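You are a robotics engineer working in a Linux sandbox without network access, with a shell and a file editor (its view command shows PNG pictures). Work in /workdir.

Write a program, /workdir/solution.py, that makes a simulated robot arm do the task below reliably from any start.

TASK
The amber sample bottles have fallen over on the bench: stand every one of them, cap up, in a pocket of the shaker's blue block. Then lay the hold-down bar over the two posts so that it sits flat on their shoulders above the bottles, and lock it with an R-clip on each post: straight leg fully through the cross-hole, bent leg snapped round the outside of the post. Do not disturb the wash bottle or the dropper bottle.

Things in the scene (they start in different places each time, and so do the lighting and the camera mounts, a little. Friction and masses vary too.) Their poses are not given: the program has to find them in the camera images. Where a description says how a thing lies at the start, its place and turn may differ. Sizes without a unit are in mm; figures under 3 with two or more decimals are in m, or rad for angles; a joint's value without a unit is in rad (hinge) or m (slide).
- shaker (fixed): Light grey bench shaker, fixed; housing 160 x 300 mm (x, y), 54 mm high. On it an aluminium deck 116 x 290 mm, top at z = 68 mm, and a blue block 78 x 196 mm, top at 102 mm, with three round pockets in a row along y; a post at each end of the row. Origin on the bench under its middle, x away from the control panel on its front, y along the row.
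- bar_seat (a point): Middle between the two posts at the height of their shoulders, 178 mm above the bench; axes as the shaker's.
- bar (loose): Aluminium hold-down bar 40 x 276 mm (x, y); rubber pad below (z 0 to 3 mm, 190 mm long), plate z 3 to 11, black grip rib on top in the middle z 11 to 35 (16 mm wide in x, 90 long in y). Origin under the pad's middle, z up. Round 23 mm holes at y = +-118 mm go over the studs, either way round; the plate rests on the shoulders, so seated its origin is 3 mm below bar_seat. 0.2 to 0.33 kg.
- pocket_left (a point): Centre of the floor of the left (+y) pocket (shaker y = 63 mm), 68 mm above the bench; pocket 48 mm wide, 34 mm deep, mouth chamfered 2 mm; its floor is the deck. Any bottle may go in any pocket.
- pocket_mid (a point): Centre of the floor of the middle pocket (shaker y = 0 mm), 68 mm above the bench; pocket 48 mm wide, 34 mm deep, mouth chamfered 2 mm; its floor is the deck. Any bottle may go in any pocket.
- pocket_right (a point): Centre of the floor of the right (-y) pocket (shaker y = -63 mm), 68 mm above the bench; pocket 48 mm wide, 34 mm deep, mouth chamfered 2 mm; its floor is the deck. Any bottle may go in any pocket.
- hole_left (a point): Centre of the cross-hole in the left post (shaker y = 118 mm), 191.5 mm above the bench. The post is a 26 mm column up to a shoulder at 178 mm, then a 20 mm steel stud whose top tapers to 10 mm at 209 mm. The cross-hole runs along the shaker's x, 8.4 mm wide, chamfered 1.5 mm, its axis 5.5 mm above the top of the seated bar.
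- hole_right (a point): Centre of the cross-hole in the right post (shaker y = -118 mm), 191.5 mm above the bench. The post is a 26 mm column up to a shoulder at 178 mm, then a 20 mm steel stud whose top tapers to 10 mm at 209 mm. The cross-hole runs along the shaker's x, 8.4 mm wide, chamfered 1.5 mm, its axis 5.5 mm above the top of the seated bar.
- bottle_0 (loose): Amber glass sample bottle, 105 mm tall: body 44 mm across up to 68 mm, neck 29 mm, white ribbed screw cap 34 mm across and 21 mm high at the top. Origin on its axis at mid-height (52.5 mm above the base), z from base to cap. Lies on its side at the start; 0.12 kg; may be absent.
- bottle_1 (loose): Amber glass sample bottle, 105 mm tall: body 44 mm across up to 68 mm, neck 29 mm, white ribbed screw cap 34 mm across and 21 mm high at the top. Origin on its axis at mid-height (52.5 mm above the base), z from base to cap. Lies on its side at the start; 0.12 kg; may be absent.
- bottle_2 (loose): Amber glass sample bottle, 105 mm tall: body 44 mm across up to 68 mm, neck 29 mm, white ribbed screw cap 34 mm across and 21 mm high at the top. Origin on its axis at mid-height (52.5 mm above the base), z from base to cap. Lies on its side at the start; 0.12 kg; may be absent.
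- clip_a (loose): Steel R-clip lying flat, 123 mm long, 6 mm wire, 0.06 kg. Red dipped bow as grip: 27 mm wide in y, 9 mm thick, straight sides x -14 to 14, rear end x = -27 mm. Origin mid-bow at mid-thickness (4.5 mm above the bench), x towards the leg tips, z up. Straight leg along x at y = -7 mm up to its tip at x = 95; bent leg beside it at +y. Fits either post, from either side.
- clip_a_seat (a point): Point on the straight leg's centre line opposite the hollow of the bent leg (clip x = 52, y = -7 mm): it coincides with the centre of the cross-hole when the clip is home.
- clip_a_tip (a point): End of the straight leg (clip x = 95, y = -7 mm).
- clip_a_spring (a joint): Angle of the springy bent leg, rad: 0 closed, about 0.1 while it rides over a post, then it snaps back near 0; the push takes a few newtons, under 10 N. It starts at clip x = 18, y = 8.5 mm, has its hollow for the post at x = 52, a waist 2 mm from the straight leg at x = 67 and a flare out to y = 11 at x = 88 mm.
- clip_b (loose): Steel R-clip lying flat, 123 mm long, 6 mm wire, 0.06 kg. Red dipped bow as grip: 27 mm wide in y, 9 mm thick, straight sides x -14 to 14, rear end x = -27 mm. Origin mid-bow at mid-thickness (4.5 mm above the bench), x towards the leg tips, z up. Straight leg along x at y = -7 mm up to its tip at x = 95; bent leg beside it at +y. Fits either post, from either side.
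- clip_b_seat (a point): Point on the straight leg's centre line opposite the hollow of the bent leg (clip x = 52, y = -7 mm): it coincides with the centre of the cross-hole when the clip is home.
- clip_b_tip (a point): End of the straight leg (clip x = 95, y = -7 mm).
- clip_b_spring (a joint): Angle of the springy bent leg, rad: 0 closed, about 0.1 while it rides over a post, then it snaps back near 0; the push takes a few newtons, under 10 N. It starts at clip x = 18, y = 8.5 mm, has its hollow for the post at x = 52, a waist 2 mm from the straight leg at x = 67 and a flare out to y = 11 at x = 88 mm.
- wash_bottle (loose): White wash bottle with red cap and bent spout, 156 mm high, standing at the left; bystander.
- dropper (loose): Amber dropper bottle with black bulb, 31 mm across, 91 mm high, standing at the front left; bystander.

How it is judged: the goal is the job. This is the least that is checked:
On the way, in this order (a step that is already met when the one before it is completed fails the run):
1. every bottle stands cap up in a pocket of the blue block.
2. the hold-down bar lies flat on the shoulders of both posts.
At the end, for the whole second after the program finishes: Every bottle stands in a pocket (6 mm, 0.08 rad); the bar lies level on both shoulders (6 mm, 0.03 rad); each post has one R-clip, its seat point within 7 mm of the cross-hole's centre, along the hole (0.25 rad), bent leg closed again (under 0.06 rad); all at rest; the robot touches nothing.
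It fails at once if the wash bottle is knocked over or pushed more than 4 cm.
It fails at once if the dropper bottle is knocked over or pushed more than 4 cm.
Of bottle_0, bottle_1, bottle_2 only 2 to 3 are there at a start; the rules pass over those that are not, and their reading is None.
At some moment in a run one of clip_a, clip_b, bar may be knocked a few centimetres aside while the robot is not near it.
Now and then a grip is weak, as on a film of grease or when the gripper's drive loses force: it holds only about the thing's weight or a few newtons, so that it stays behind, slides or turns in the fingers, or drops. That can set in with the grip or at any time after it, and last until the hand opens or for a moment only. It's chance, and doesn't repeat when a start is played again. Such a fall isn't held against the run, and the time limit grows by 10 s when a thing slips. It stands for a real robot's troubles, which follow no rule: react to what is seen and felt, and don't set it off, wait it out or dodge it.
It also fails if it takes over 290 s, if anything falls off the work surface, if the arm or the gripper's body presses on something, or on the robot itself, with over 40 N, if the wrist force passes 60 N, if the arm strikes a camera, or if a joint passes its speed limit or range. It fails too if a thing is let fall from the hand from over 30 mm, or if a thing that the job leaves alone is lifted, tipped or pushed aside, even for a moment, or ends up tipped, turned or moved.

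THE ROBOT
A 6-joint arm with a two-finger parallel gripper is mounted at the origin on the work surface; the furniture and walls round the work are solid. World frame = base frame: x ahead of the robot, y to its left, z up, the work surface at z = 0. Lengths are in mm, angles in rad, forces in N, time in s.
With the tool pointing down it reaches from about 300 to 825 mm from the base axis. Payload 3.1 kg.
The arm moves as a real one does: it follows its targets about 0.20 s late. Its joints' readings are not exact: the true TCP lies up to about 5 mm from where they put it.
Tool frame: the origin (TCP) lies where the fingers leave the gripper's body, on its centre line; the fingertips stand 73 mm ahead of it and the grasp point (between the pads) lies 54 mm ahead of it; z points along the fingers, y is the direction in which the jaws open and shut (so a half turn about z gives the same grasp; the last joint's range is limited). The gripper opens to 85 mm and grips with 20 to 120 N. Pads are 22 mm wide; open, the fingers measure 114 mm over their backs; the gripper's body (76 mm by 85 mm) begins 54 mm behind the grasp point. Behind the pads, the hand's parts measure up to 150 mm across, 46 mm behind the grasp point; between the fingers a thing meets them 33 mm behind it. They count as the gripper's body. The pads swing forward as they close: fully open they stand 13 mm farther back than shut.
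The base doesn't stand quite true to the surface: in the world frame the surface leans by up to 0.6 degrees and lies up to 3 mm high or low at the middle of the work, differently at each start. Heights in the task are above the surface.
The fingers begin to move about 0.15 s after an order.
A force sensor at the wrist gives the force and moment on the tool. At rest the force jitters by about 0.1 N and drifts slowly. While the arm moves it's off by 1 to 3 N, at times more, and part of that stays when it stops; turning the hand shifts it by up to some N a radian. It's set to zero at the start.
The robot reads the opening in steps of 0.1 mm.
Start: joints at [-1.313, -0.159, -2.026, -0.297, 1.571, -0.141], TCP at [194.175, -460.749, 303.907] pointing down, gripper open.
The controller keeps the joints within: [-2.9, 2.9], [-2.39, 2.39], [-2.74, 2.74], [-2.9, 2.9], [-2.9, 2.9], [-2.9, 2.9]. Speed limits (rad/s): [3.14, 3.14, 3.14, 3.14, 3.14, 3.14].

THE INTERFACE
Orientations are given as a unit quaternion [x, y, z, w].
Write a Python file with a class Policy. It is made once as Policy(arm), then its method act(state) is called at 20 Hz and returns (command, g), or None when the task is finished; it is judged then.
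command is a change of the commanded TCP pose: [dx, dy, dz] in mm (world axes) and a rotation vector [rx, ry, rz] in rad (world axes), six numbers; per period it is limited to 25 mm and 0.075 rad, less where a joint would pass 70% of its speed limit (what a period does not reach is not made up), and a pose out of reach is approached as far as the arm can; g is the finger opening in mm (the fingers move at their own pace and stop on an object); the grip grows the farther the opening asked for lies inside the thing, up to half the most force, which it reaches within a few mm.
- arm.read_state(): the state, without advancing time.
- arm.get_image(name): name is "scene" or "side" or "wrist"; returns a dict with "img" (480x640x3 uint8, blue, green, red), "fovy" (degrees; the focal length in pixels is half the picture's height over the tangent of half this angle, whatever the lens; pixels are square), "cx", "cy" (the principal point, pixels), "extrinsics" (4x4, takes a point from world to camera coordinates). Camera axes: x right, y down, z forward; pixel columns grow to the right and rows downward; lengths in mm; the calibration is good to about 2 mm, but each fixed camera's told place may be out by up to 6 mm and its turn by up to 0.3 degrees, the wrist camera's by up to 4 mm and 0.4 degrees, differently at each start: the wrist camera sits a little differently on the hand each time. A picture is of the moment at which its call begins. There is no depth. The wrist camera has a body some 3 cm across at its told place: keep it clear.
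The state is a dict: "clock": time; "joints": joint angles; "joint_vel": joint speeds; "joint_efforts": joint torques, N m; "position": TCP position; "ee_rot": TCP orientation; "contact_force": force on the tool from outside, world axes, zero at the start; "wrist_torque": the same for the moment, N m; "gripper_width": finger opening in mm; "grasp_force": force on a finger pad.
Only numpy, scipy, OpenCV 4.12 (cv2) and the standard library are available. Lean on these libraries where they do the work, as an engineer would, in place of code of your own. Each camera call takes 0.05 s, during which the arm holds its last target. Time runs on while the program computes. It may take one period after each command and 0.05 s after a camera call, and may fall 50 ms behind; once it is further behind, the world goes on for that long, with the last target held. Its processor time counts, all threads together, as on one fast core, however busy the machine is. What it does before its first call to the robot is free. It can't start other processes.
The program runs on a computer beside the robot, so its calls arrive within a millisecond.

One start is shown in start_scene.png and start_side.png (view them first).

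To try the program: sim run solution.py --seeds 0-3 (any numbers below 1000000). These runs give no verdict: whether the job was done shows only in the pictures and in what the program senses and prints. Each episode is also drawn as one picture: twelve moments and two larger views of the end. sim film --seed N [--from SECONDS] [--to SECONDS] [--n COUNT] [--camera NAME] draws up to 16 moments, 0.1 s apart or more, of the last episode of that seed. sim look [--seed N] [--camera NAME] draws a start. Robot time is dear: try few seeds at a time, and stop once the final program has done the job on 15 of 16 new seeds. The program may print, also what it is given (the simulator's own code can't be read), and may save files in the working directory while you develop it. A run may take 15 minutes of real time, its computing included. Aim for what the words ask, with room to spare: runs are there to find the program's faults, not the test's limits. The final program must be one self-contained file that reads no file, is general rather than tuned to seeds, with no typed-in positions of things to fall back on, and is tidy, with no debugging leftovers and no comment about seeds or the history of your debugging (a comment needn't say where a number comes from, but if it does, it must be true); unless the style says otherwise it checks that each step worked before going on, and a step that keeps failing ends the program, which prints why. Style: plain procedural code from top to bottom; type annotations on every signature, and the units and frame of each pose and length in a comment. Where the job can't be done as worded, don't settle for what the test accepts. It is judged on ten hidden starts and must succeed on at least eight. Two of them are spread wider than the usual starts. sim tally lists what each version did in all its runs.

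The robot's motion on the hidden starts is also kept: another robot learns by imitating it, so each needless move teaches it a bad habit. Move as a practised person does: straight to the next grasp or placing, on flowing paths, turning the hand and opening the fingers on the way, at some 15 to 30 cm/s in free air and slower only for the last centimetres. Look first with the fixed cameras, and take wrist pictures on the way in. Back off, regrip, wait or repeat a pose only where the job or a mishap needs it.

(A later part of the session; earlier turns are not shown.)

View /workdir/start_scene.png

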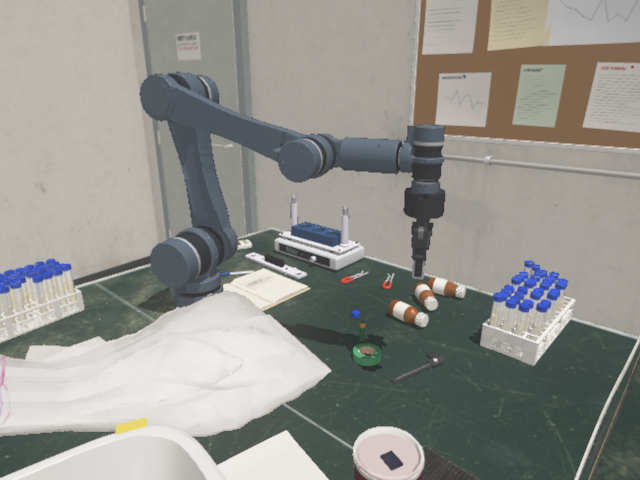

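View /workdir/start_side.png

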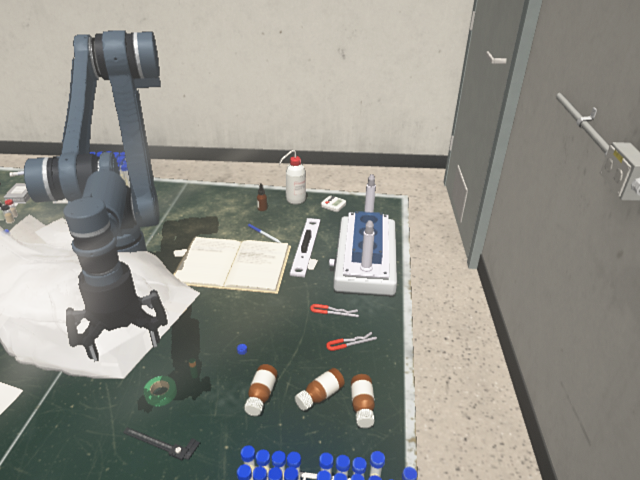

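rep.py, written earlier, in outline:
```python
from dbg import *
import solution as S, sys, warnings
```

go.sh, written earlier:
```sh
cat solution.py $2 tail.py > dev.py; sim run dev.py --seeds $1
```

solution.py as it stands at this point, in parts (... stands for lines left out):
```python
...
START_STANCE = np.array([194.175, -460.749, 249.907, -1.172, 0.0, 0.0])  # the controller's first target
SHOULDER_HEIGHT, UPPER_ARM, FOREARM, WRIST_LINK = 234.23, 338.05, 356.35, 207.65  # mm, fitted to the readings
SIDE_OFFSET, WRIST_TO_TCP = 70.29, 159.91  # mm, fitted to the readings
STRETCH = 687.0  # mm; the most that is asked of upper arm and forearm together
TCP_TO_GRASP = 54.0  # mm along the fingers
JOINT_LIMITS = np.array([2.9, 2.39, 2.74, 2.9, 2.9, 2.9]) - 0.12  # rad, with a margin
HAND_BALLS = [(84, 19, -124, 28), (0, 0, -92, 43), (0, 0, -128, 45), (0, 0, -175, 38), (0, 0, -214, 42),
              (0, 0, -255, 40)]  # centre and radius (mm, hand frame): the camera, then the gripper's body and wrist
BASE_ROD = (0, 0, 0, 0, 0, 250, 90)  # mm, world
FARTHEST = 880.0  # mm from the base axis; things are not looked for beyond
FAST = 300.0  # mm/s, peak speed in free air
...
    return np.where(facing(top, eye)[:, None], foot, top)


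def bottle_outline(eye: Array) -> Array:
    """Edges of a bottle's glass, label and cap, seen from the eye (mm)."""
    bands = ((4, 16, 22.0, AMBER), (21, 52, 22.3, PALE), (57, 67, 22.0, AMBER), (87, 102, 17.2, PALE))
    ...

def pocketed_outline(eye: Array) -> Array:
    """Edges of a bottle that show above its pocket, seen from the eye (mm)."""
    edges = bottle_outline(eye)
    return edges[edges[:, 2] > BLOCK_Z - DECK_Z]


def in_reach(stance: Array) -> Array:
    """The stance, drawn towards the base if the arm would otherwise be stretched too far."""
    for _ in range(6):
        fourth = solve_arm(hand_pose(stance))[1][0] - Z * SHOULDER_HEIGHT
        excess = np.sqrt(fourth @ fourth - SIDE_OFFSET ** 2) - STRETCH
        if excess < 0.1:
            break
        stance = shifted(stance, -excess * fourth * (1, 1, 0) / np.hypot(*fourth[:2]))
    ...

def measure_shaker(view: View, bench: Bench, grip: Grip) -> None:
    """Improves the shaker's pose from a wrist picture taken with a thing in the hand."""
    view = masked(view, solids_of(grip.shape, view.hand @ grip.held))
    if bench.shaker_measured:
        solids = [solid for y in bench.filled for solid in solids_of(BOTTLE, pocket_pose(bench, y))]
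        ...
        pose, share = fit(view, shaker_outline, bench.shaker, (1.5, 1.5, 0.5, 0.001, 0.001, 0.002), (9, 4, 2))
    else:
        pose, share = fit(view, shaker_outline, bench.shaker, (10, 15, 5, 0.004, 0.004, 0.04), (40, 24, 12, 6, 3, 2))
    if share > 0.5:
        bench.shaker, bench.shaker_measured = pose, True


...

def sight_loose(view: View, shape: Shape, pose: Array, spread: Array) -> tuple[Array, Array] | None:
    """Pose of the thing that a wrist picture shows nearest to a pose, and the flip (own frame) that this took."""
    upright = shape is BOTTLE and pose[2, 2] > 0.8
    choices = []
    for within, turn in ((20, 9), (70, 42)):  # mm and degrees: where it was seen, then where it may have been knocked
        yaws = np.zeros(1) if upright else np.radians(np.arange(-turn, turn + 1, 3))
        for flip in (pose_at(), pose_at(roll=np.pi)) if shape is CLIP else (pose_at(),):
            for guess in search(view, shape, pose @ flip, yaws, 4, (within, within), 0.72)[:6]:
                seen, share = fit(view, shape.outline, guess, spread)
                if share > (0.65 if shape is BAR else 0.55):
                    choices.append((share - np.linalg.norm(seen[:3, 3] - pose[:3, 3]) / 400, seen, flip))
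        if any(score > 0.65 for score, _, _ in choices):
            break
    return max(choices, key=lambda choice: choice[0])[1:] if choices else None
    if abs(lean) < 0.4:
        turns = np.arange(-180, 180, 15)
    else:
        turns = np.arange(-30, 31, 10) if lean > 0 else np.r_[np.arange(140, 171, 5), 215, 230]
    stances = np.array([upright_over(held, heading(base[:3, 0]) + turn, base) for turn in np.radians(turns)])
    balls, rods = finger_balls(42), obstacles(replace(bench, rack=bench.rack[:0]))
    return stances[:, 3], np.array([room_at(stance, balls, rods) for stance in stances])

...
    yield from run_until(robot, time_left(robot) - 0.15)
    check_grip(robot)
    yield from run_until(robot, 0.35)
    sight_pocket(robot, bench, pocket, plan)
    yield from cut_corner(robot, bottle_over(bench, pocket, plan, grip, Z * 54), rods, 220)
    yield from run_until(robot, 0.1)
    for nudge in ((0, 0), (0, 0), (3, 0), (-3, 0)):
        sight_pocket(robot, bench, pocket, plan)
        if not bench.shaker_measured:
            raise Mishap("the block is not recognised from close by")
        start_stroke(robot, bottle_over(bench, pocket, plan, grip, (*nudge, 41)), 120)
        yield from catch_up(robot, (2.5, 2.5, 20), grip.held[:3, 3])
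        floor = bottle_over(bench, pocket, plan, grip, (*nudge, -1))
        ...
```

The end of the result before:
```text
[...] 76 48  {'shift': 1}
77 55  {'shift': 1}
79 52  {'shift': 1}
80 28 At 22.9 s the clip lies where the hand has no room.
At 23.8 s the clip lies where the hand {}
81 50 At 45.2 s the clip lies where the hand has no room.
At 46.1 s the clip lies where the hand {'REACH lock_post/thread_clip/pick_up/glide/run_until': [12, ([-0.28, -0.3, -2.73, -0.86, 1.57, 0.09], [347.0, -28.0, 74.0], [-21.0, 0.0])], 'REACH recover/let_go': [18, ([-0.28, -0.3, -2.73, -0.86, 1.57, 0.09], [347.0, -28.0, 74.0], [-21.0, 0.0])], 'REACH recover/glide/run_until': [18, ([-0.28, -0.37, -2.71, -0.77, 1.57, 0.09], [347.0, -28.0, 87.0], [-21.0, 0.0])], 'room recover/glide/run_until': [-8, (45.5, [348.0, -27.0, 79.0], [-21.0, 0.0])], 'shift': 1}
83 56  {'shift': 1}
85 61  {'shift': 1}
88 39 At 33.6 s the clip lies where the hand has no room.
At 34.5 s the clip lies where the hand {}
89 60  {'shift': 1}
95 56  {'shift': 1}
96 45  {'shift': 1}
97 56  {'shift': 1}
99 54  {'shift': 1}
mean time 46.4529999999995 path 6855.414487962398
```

```bash
cd /workdir && python3 - <<'E'
s=open('solution.py').read()
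def rep(a,b):
    global s
    assert s.count(a)==1,(s.count(a),a)
    s=s.replace(a,b)
rep('STRETCH = 687.0  # mm; the most that is asked of upper arm and forearm together','SPANS = (158.0, 687.0)  # mm; the least and the most that upper arm and forearm are asked to span together')
rep('JOINT_LIMITS = np.array([2.9, 2.39, 2.74, 2.9, 2.9, 2.9]) - 0.12  # rad, with a margin','JOINT_LIMITS = np.array([2.78, 2.27, 2.7, 2.78, 2.78, 2.78])  # rad, a little inside the controller\'s')
rep('(0, 0, 0, 0, 0, 250, 90)','(0, 0, 0, 0, 0, 250, 75)')
rep('''    """The stance, drawn towards the base if the arm would otherwise be stretched too far."""''','''    """The stance, moved in or out if the arm would otherwise be stretched or folded too far."""''')
rep('''        excess = np.sqrt(fourth @ fourth - SIDE_OFFSET ** 2) - STRETCH
        if excess < 0.1:''','''        span = np.sqrt(fourth @ fourth - SIDE_OFFSET ** 2)
        excess = span - np.clip(span, *SPANS)
        if abs(excess) < 0.1:''')
open('solution.py','w').write(s)
E
export OMP_NUM_THREADS=1; python3 kin.py 1.35 80 | grep -v -e "^At" -e "  {'shift': 1}" | cut -c1-420; bash go.sh 14-17 | grep -v -e printed -e drawn
```

```text
7 51  {'room lock_post/thread_clip/lift': [0, (38.5, [540.0, -23.0, 21.0], [-19.0, 0.0])]}
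9 49 At 40.8 s the clip lies where the hand has no room.
29 47  {'room lock_post/thread_clip/lift': [-6, (34.0, [620.0, -49.0, 21.0], [9.0, 0.0])]}
32 35 At 29.8 s the clip lies where the hand has no room.
35 56  {'room lock_post/thread_clip/lift': [-2, (42.7, [620.0, -59.0, 21.0], [-23.0, 0.0])], 'shift': 1}
42 43  {'room lock_post/thread_clip/lift': [-5, (31.0, [581.0, -64.0, 21.0], [-25.0, 0.0])], 'shift': 1}
51 48  {'room lock_post/thread_clip/lift': [-2, (35.7, [595.0, -75.0, 21.0], [-5.0, -0.0])]}
52 43 At 37.6 s the clip lies where the hand has no room.
74 45 At 39.6 s the clip lies where the hand has no room.
mean time 45.86812499999953 path 6742.577233948074
seed 14: ran (51.88 s, 0.28 s of it while the program computed)
  peaks (forces smoothed over 0.04 s; joint_speed as a share of its limit): {'wrist_N': 10.27, 'joint_speed': 0.58}
    ID 3124c
    Done: 3 bottles stand in the block and the bar is locked on both posts.
seed 15: ran (52.2 s, 0.55 s of it while the program computed)
  peaks (forces smoothed over 0.04 s; joint_speed as a share of its limit): {'wrist_N': 2.78, 'joint_speed': 0.48}
    ID 87091
    At 6.5 s the block is not recognised from close by.
    At 11.9 s the bottle is not where it was seen.
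    At 21.4 s the block is not recognised from close by.
    At 26.8 s the bottle is not where it was seen.
    At 36.2 s the block is not recognised from close by.
    At 45.6 s the block is not recognised from close by.
    Stopped: 6 tries to place a bottle have failed.
seed 16: ran (51.43 s, 0.28 s of it while the program computed)
  peaks (forces smoothed over 0.04 s; joint_speed as a share of its limit): {'wrist_N': 10.21, 'joint_speed': 0.6}
    ID 788fa
    Done: 3 bottles stand in the block and the bar is locked on both posts.
seed 17: ran (43.83 s, 0.33 s of it while the program computed)
  peaks (forces smoothed over 0.04 s; joint_speed as a share of its limit): {'wrist_N': 14.38, 'joint_speed': 0.6}
    ID 0fe62
    At 31.4 s the clip's tip missed the hole.
    Done: 2 bottles stand in the block and the bar is locked on both posts.
4 run
```

```bash
cd /workdir && python3 rep.py 87091 fi 0 13 | grep -v find_held_bottle | cut -c1-170; python3 - <<'E'
import sys; sys.argv=['x','87091']
from rep import *
print([(show(f[4]),round(f[5],2)) for f in L['fits'] if f[1]=='shaker_outline' and 'survey' in f[2]])
print([(show(f[4]),round(f[5],2)) for f in L['fits'] if 'mount' in f[2]])
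E
```

View /workdir/a.png

```text
2.07 v2 bottle sight_loose/pick_up/stand_bott q=0.55 [ 601.5 -237.3   19.  -101.2   90.    -0.1] d [ 3.   3.5 -3.9 -0.  -0.   0.4]
2.07 v2 bottle sight_loose/pick_up/stand_bott q=0.54 [ 600.7 -238.2   19.9  -99.6   89.9    1.2] d [ 2.1  2.3 -4.5 -0.  -0.1  1.5]
2.42 v3 bottle sight_loose/pick_up/stand_bott q=0.64 [ 602.4 -232.2   13.9   78.8   89.9  179.4] d [  8.1   4.  -16.8   0.    0.1   1.4]
2.42 v3 bottle sight_loose/pick_up/stand_bott q=0.65 [ 602.4 -232.6   13.9   80.    89.9 -179.4] d [  8.1   1.5 -19.   -0.    0.1  -1.6]
2.52 v4 bottle pick_up/stand_bottle/place_one q=0.71 [ 602.4 -232.2   14.9   80.    89.9 -179.6] d [-1.  -0.1 -0.4 -0.   0.  -0.1]
4.12 v5 bottle OVERLAP held q=0.79 [-71.8   0.3  69.9   0.1 -50.  179.8] d [ 0.4  0.1 -0.5  0.  -0.1 -0.2]
5.87 v6 bottle OVERLAP held q=0.87 [-72.1   0.3  70.3   0.1 -50.  179.8] d [ 0.1  0.1 -0.4 -0.  -0.   0. ]
5.87 v6 shaker measure_shaker/sight_pocket/st q=0.47 [607.  161.4  -3.2  -5.8  -0.    0. ] d [-3.5  6.9 -3.2  0.3 -0.   0. ]
6.52 v7 bottle OVERLAP held q=0.86 [-71.6   0.1  70.    0.1 -50.  179.7] d [ 0.2  0.2  0.6  0.   0.1 -0.1]
6.52 v7 shaker measure_shaker/sight_pocket/st q=0.45 [606.9 159.1  -0.6  -5.9  -0.    0. ] d [-3.4  4.7 -0.6  0.3 -0.   0. ]
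11.77 v8 bottle sight_loose/pick_up/stand_bott q=0.27 [ 601.7 -232.5   15.9   83.4   90.  -176.7] d [-1.   2.1  4.1 -0.  -0.1  1.4]
11.77 v8 bottle sight_loose/pick_up/stand_bott q=0.23 [ 592.6 -225.9   14.1   93.    89.9 -176.9] d [0.8 4.6 0.9 0.  0.  4.6]
11.77 v8 bottle sight_loose/pick_up/stand_bott q=0.08 [ 560.2 -234.3   14.9  121.5   89.9  179. ] d [-0.   0.3  0.   0.  -0.  -1. ]
11.87 v9 bottle sight_loose/pick_up/stand_bott q=0.49 [ 601.4 -234.2   18.    83.6   89.8 -176.4] d [-3.1  3.   6.2 -0.   0.   2.5]
11.87 v9 bottle sight_loose/pick_up/stand_bott q=0.52 [ 601.2 -234.8   18.3   87.2   89.8 -172.8] d [-3.4  5.7  7.4 -0.   0.   4.5]
11.87 v9 bottle sight_loose/pick_up/stand_bott q=0.10 [ 569.5 -229.    15.1  112.5   89.9 -179.4] d [-0.2  1.1 -0.6 -0.  -0.   0.6]
[(array([609.78, 154.12,  -0.  ,  -6.18,   0.  ,  -0.  ]), 0.77)]
[(array([ 196.05, -453.83,  241.76,  -67.05,    0.79, -179.69]), 0.53), (array([ 191.38, -454.91,  245.07,  -67.05,    0.79, -179.72]), 0.06), (array([ 198.46, -456.46,  247.32,  -67.05,    0.79, -179.71]), 0.89), (array([ 196.75, -460.39,  244.58,  -67.05,    0.8 , -179.73]), 0.16)]
```

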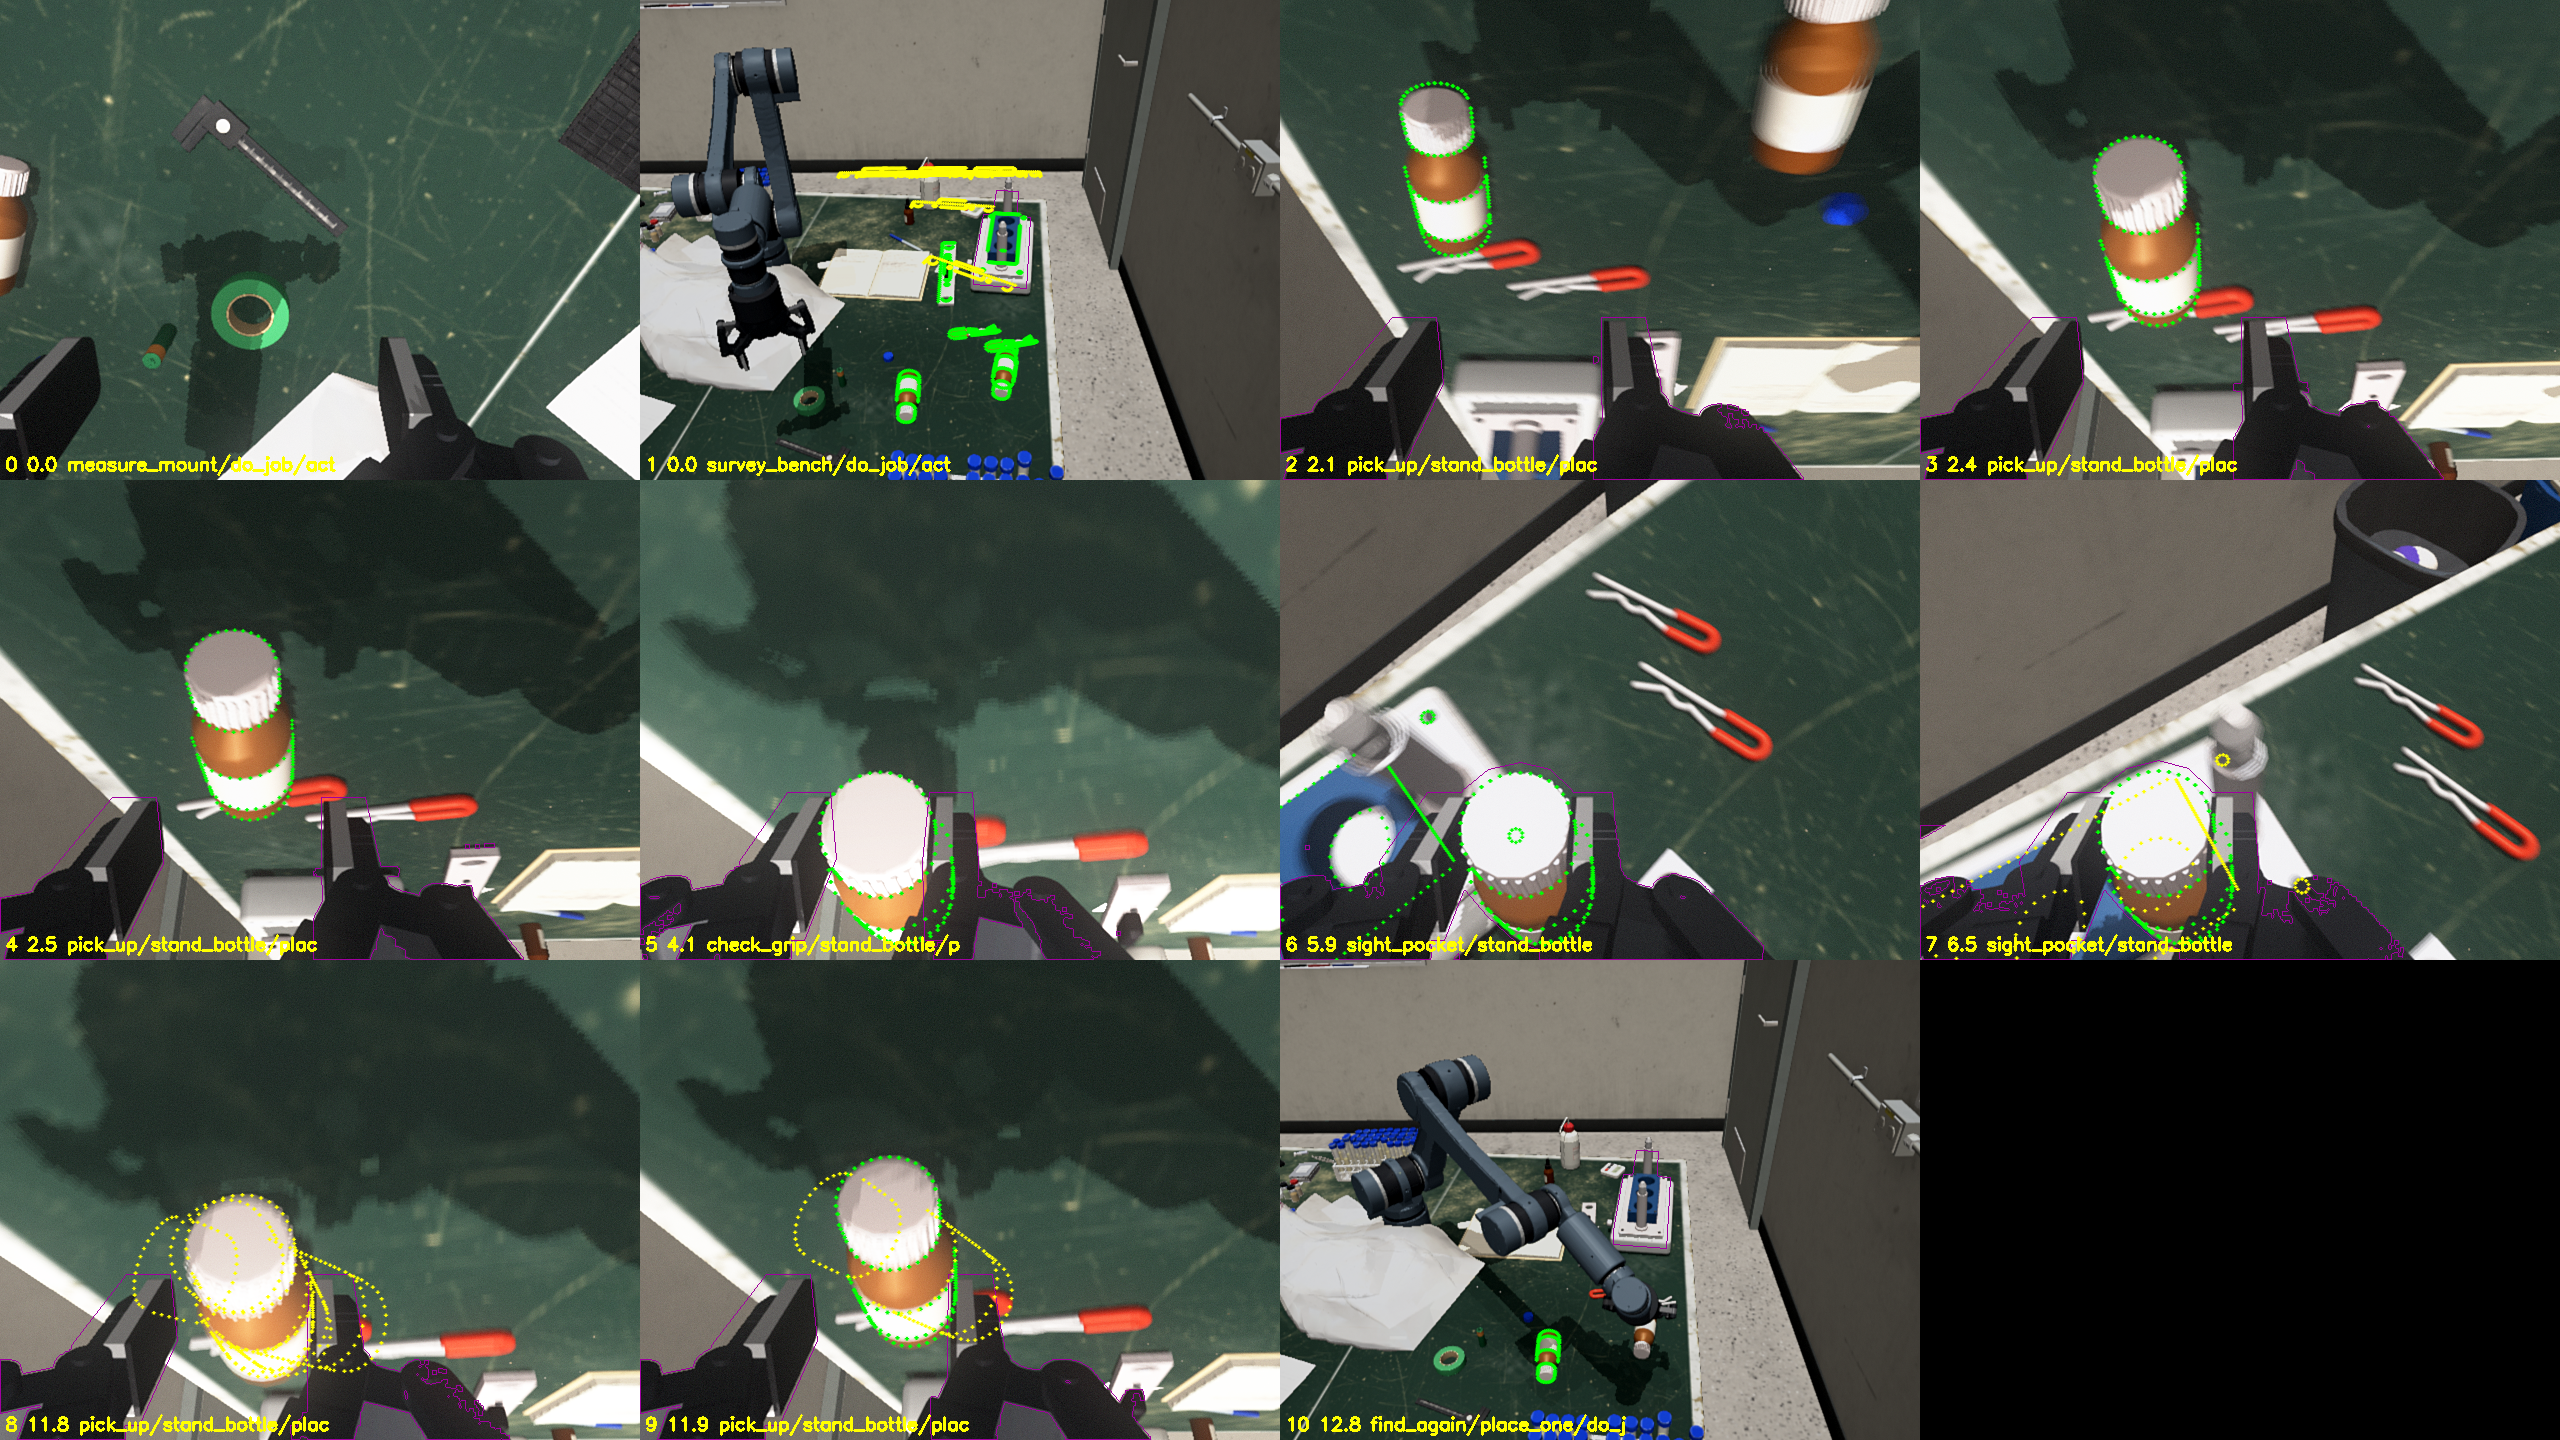

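```bash
cd /workdir && python3 - <<'E'
s=open('solution.py').read()
def rep(a,b):
    global s
    assert s.count(a)==1,(s.count(a),a)
    s=s.replace(a,b)
a=s.index('    view = masked(view, solids_of(grip.shape, view.hand @ grip.held))');b=s.index('    if share > 0.5:\n        bench.shaker, bench')
s=s[:a]+'''    solids = solids_of(grip.shape, view.hand @ grip.held)
    solids += [solid for y in bench.filled for solid in solids_of(BOTTLE, pocket_pose(bench, y))]
    solids += solids_of(BAR, seat_pose(bench)) if bench.bar_seated else []
    solids += [carry_points(bench.shaker, np.vstack([ring_points((0, y, z), 14) for z in (BLOCK_Z, STUD_Z)]))
               for y in POST_YS]
    view = masked(view, solids)
    if bench.shaker_measured:
        pose, share = fit(view, shaker_outline, bench.shaker, (1.5, 1.5, 0.5, 0.001, 0.001, 0.002), (9, 4, 2))
    else:
        pose, share = fit(view, shaker_outline, bench.shaker, (10, 15, 5, 0.004, 0.004, 0.04), (40, 24, 12, 6, 3, 2))
'''+s[b:]
rep('''    else:
        turns = np.arange(-30, 31, 10) if lean > 0 else np.r_[np.arange(140, 171, 5), 215, 230]
''','''    elif lean > 0:
        turns = [turn for turn in range(-30, 31, 10) if turn * pocket <= 0]  # the camera must face the block
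    else:
        turns = [*range(140, 171, 5), 215, 230]
''')
rep('''    sight_pocket(robot, bench, pocket, plan)
    yield from cut_corner''','''    sight_pocket(robot, bench, pocket, plan)
    if not bench.shaker_measured:
        yield from catch_up(robot, 4)  # a picture taken at rest is sharper
        sight_pocket(robot, bench, pocket, plan)
    yield from cut_corner''')
rep('''                seen, share = fit(view, shape.outline, guess, spread)
                if share > (0.65 if shape is BAR else 0.55):
''','''                seen, share = fit(view, shape.outline, guess, spread, reaches)
                if share > least:
''')
rep('''    upright = shape is BOTTLE and pose[2, 2] > 0.8
    choices = []
''','''    upright = shape is BOTTLE and pose[2, 2] > 0.8
    least = {"bottle": 0.45, "clip": 0.55, "bar": 0.65}[shape.name]  # share of the edges that must match
    reaches, choices = (24, 16, 10, 6, 3, 2) if shape is BOTTLE else (12, 6, 3, 2), []
''')
rep("if any(score > 0.65 for score, _, _ in choices):","if any(score > least + 0.1 for score, _, _ in choices):")
open('solution.py','w').write(s)
E
cat > t19.py <<'E'
import sys,time,glob; sys.argv=['x','87091']
import rep
from rep import *
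for f in sorted(glob.glob('d/r*.pkl')):
    L=rep.L=pickle.load(open(f,'rb'));o=[];seen=set()
    for x in L['fits']:
        if x[1]=='bottle_outline' and x[2].startswith('sight_loose') and x[0] not in seen:
            seen.add(x[0]);v=V(x[0]);v.hidden=np.unpackbits(x[6]).reshape(480,640)
            old=max(y[5] for y in L['fits'] if y[0]==x[0]);log=[];_f=S.fit
            S.fit=lambda *a:(log.append(_f(*a)),log[-1])[1];t=time.process_time();g=S.sight_loose(v,S.BOTTLE,x[3],np.r_[6,6,6,.08*np.abs(x[3][2,:3])+.006]);t=time.process_time()-t;S.fit=_f
            o.append((round(old,2),[round(q,2) for p,q in log],round(t,2)))
    print(f[3:8],o)
    print('     ',[(round(np.degrees(S.stance_of(L['views'][x[0]][6])[3])),round(x[5],2)) for x in L['fits'] if x[2].startswith('measure_shaker/sight')])
E
python3 t19.py; python3 rep.py 0fe62 s 30.3 33.2 | cut -c1-120; python3 rep.py 0fe62 fi 26 34 | cut -c1-150
```

View /workdir/a.png

```text
09742 []
      []
0fe62 [(0.78, [0.8], 0.04), (0.74, [0.72], 0.03)]
      [(-44, 0.68), (-33, 0.0), (-44, 0.88), (-32, 0.76)]
1c637 []
      []
3124c [(0.75, [0.75], 0.03), (0.8, [0.8], 0.03), (0.7, [0.7], 0.04)]
      [(3, 0.9), (15, 0.92), (-37, 0.91), (-25, 0.79), (-18, 0.95), (-5, 0.86)]
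36ac0 [(0.81, [0.81], 0.04), (0.74, [0.74], 0.04), (0.66, [0.66], 0.04)]
      [(-6, 0.89), (6, 0.9), (154, 0.97), (162, 0.9), (147, 0.98), (156, 0.83)]
3801b [(0.74, [0.76], 0.04), (0.75, [0.75], 0.04), (0.79, [0.8], 0.04)]
      [(-4, 0.92), (4, 0.93), (153, 0.93), (160, 0.93), (-27, 0.99), (-16, 1.0)]
3d173 [(0.76, [0.78], 0.04), (0.78, [0.78], 0.04), (0.83, [0.83], 0.04)]
      [(-42, 0.57), (-30, 1.0), (136, 0.92), (140, 0.79)]
62973 [(0.8, [0.81], 0.04), (0.7, [0.71], 0.04)]
      [(-45, 0.93), (-34, 1.0), (133, 0.9), (135, 0.84)]
788fa [(0.76, [0.76], 0.04), (0.68, [0.68], 0.04), (0.74, [0.74], 0.04)]
      [(-3, 0.85), (7, 0.85), (-45, 0.87), (-33, 0.83), (-21, 0.95), (-12, 0.87)]
87091 [(0.55, [0.53, 0.54], 0.09), (0.65, [0.64], 0.04), (0.27, [0.29, 0.07], 0.08), (0.52, [0.51, 0.53, 0.08], 0.1), (0.62, [0.59], 0.03), (0.25, [0.21, 0.21, 0.12], 0.09), (0.48, [0.42, 0.53, 0.1], 0.09), (0.6, [0.58], 0.04), (0.28, [0.21, 0.18, 0.36], 0.12), (0.56, [0.49, 0.36, 0.12], 0.11)]
      [(-46, 0.47), (-37, 0.45), (-46, 0.3), (-37, 0.36), (-46, 0.33), (-37, 0.35), (-46, 0.33), (-37, 0.3)]
ca5e9 [(0.81, [0.81], 0.04), (0.61, [0.63], 0.04), (0.75, [0.76], 0.04), (0.76, [0.76], 0.04), (0.74, [0.74], 0.04), (0.78, [0.78], 0.04)]
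      [(-1, 0.92), (7, 0.94), (-25, 0.96), (-13, 0.93), (-24, 0.96), (-12, 1.0)]
f8180 [(0.76, [0.8], 0.04), (0.81, [0.79], 0.04), (0.79, [0.83], 0.04)]
      [(-4, 0.92), (4, 0.84), (-28, 0.97), (-17, 0.93), (-28, 0.94), (-16, 1.0)]
30.38 [479.8 226.4 226.8] [  3.6  12.7 -18.2] F [-1.8 -1.  -1. ] w24.7 g59 thread_clip:1363 catch_up:722
30.43 [479.6 230.3 222.4] [  7.5   8.5 -14.2] F [-1.5 -1.1 -0.3] w24.7 g59 thread_clip:1363 catch_up:722
30.48 [480.2 233.5 218.7] [ 11.3   4.9 -11. ] F [-1.6 -1.  -0. ] w24.7 g59 thread_clip:1363 catch_up:722
30.52 [481.3 235.6 215.3] [14.6  2.6 -8.1] F [-1.4 -1.  -0.1] w24.7 g59 thread_clip:1363 catch_up:722
30.57 [482.5 236.5 211.6] [17.4  1.4 -4.8] F [-1.2 -1.2  0.4] w24.7 g59 thread_clip:1363 catch_up:722
30.62 [483.6 236.7 207.1] [19.4  1.  -0.7] F [-2.1 -1.3 -1.5] w24.7 g59 thread_clip:1363 catch_up:722
30.68 [486.3 237.3 204.9] [18.5  0.2  1.3] F [-1.8 -1.3 -1.6] w24.7 g59 thread_clip:1363 catch_up:722
30.73 [490.1 238.6 205. ] [14.8 -1.1  1.1] F [-2.1 -0.4 -0.4] w24.7 g59 thread_clip:1363 catch_up:722
30.77 [494.1 239.1 205.4] [10.8 -1.6  0.7] F [-0.6 -1.  -0.2] w24.7 g59 thread_clip:1363 catch_up:722
30.82 [497.3 239.  205.4] [ 7.6 -1.5  0.7] F [-0.9 -1.7 -0.6] w24.7 g59 thread_clip:1363 catch_up:722
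30.88 [499.6 238.9 205.4] [ 5.3 -1.4  0.8] F [-1.2 -1.  -0.6] w24.7 g59 thread_clip:1363 catch_up:722
30.93 [501.3 238.7 205.4] [ 3.7 -1.2  0.7] F [-1.3 -1.4 -0.7] w24.7 g59 thread_clip:1363 catch_up:722
30.98 [502.4 238.5 205.5] [ 3.3 -1.   0.5] F [-2.4 -0.9 -0.4] w24.7 g59 thread_clip:1371 feel_way:743
31.07 [503.4 238.4 205.4] [ 3.8 -0.9  0.4] F [-2.7 -0.9 -0.7] w24.7 g59 thread_clip:1371 feel_way:743
31.12 [503.8 238.3 205.6] [ 4.8 -0.8  0.1] F [-3.  -0.7 -0.7] w24.7 g59 thread_clip:1371 feel_way:743
31.18 [504.4 238.2 205.6] [ 5.5 -0.8  0.1] F [-3.4 -0.5 -1.1] w24.7 g59 thread_clip:1371 feel_way:743
31.23 [505.1 238.2 205.6] [ 6.2 -0.9  0.1] F [-6.1 -0.7 -0.1] w24.7 g59 thread_clip:1371 feel_way:743
31.27 [505.7 238.3 205.1] [ 7.4 -1.   0.6] F [-9.6 -0.9  0.6] w24.7 g60 thread_clip:1371 feel_way:743
31.32 [506.2 238.5 204.5] [-0.  -1.   1.2] F [-14.2  -1.    1. ] w24.7 g60 pull_back:623 run_until:674
31.38 [506.9 238.9 203.9] [-1.5 -1.3  1.9] F [-18.1  -0.7   1.6] w24.7 g60 glide:680 run_until:674
31.43 [509.1 237.7 205. ] [-5.8 -0.1  1.3] F [-0.6 -0.5 -0.7] w24.7 g60 glide:680 run_until:674
31.48 [510.3 236.4 206. ] [-9.8  1.3  0.8] F [-0.5 -1.5  1.9] w24.7 g60 glide:680 run_until:674
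31.52 [510.2 235.6 205.2] [-12.6   2.2   2.2] F [-1.9 -0.9 -0.1] w24.7 g60 glide:680 run_until:674
31.57 [510.1 235.6 207. ] [-14.9   2.3   0.9] F [-1.  -1.2  0.5] w24.7 g59 glide:680 run_until:674
31.62 [508.6 235.1 207.9] [-14.7   2.8   0.3] F [-1.3 -1.7  0.2] w24.7 g59 glide:680 run_until:674
31.68 [506.2 234.7 207.9] [-12.4   3.2   0.3] F [-1.4 -1.9 -0.6] w24.7 g59 glide:680 run_until:674
31.73 [503.7 234.8 208.3] [-8.4  3.   0.4] F [-1.5 -2.2 -0.9] w24.7 g59 thread_clip:1363 catch_up:722
31.77 [501.3 235.5 208.9] [-2.7  2.3  1.1] F [-1.6 -1.7  0.1] w24.7 g59 thread_clip:1363 catch_up:722
31.82 [499.2 236.2 209.1] [3.1 1.4 2.2] F [-2.1 -1.8 -0.2] w24.7 g59 thread_clip:1363 catch_up:722
31.88 [498.  237.3 209.1] [6.6 0.2 3. ] F [-1.9 -1.4 -0.3] w24.7 g59 thread_clip:1363 catch_up:722
31.93 [496.9 238.4 208.7] [ 7.9 -0.9  3.5] F [-1.1 -1.5  0.1] w24.7 g59 thread_clip:1363 catch_up:722
31.98 [495.9 239.2 208. ] [ 8.9 -1.6  4.2] F [-3.1 -0.2 -2. ] w24.7 g59 thread_clip:1363 catch_up:722
32.02 [497.7 239.  209.6] [ 7.1 -1.4  2.6] F [-1.7 -1.6 -0.1] w24.7 g59 thread_clip:1363 catch_up:722
32.08 [499.8 239.  211.5] [ 5.  -1.5  0.7] F [-1.4 -1.4  0.4] w24.7 g59 thread_clip:1363 catch_up:722
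32.12 [501.1 239.3 212.3] [ 3.7 -1.7 -0.1] F [-1.7 -1.4 -0.2] w24.7 g59 thread_clip:1363 catch_up:722
32.17 [501.9 239.3 212.5] [ 2.9 -1.7 -0.3] F [-1.7 -1.4 -0.5] w24.7 g59 thread_clip:1363 catch_up:722
32.23 [502.5 239.  212.4] [ 2.2 -1.5 -0.2] F [-1.4 -1.3 -0.5] w24.7 g59 thread_clip:1363 catch_up:722
32.27 [503.1 238.8 212.4] [ 2.5 -1.3 -0.3] F [-1.4 -1.3 -0.6] w24.7 g59 thread_clip:1371 feel_way:743
32.38 [503.8 238.3 212.3] [ 3.3 -0.8 -0.5] F [-1.7 -1.2 -0.6] w24.7 g59 thread_clip:1371 feel_way:743
32.42 [504.2 238.1 212.3] [ 4.5 -0.6 -0.5] F [-1.8 -1.4 -0.5] w24.7 g59 thread_clip:1371 feel_way:743
32.48 [504.7 238.  212.2] [ 5.2 -0.5 -0.5] F [-1.7 -1.3 -0.1] w24.7 g59 thread_clip:1371 feel_way:743
32.52 [505.5 237.8 212. ] [ 5.9 -0.4 -0.3] F [-2.1 -1.5 -0.3] w24.7 g59 thread_clip:1371 feel_way:743
32.58 [506.5 237.7 211.8] [ 6.6 -0.4 -0.1] F [-1.8 -1.5 -0.4] w24.7 g59 thread_clip:1371 feel_way:743
32.62 [507.7 237.6 211.7] [ 7.2 -0.3  0. ] F [-1.8 -1.2 -0.3] w24.7 g59 thread_clip:1371 feel_way:743
32.67 [509.  237.5 211.7] [ 7.8 -0.3  0.1] F [-1.7 -1.2 -0.5] w24.7 g59 thread_clip:1371 feel_way:743
32.73 [510.5 237.4 211.7] [ 8.2 -0.3  0.1] F [-2.  -1.3 -0.3] w24.7 g59 thread_clip:1371 feel_way:743
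32.77 [512.1 237.4 211.7] [ 8.4 -0.3  0. ] F [-1.5 -1.2 -0.5] w24.7 g59 thread_clip:1371 feel_way:743
32.83 [513.9 237.3 211.8] [ 8.4 -0.3 -0. ] F [-1.7 -1.4 -0.3] w24.7 g59 thread_clip:1371 feel_way:743
32.88 [515.7 237.3 211.8] [ 8.2 -0.3 -0.1] F [-2.1 -1.2 -0.8] w24.7 g59 thread_clip:1371 feel_way:743
32.92 [517.4 237.2 211.7] [ 7.9 -0.2  0.1] F [-2.  -1.3 -0.8] w24.7 g59 thread_clip:1371 feel_way:743
32.98 [519.1 237.1 211.6] [ 7.3 -0.2  0.1] F [-1.8 -1.5 -0.6] w24.7 g59 thread_clip:1371 feel_way:743
33.02 [520.8 237.  211.6] [ 6.5 -0.2  0.1] F [-1.6 -1.8 -0.7] w24.7 g59 thread_clip:1371 feel_way:743
33.08 [522.4 237.  211.6] [ 5.7 -0.1  0.1] F [-1.6 -1.4 -0.9] w24.7 g59 lock_post:1406 feel_way:743
33.12 [523.8 236.9 211.6] [ 5.3 -0.1 -0.1] F [-1.8 -1.1 -0.8] w24.7 g59 lock_post:1406 feel_way:743
33.17 [525.1 236.9 211.6] [ 5.6 -0.1 -0.3] F [-1.7 -1.4 -1.1] w24.7 g59 lock_post:1406 feel_way:743
26.52 v22 clip_o sight_loose/pick_up/thread_cli q=1.00 [589.7 -94.7   2.5 -19.6   0.    0. ] d [-0.3  0.2 -2.   0.2  0.   0. ]
26.52 v22 clip_o sight_loose/pick_up/thread_cli q=0.59 [589.2 -94.5   1.3 -21.8  -0.  180. ] d [ 0.8 -1.8  3.2  2.9  0.  -0. ]
26.73 v23 clip_o pick_up/thread_clip/lock_post q=1.00 [589.8 -94.8   2.9 -19.7   0.    0. ] d [ 0.1 -0.   0.4 -0.1  0.   0. ]
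28.38 v24 clip_o find_held/measure_held/check_g q=0.99 [  -0.     0.1   16.5   -0.1   -1.2 -180. ] d [0.4 0.1 0.  0.1 1.1 0. ]
28.38 v24 clip_o find_held/measure_held/check_g q=1.00 [  -0.2    0.    16.5    0.1   -0.1 -180. ] d [ 0.2  0.1  0.1 -0.   0.   0. ]
30.27 v25 shaker measure_shaker/thread_clip/loc q=1.00 [612.8 109.1  -2.9  -1.8  -0.    0. ] d [-0.  -1.2  0.  -0.1  0.   0. ]
30.98 v26 clip_o find_held/measure_held/thread_ q=0.94 [   0.     0.1   16.7   -0.1   -1.8 -180. ] d [ 0.3 -0.  -0.2  0.2  1.7  0. ]
30.98 v26 clip_o find_held/measure_held/thread_ q=0.90 [  -0.3    0.1   16.5    0.    -0.2 -180. ] d [-0. -0. -0.  0.  0.  0.]
30.98 v26 shaker measure_shaker/thread_clip/loc q=1.00 [612.4 109.   -2.8  -1.9  -0.    0. ] d [-0.3 -0.1  0.  -0.1 -0.   0. ]
32.27 v27 clip_o find_held/measure_held/thread_ q=0.94 [   0.1    0.1   16.6   -0.2   -1.7 -180. ] d [ 0.3 -0.  -0.1  0.2  1.6  0. ]
32.27 v27 clip_o find_held/measure_held/thread_ q=0.89 [  -0.2    0.1   16.5   -0.    -0.2 -180. ] d [ 0. -0.  0.  0.  0.  0.]
32.27 v27 shaker measure_shaker/thread_clip/loc q=0.98 [612.4 108.9  -2.8  -2.   -0.    0. ] d [-0.  -0.1  0.  -0.1  0.   0. ]
```

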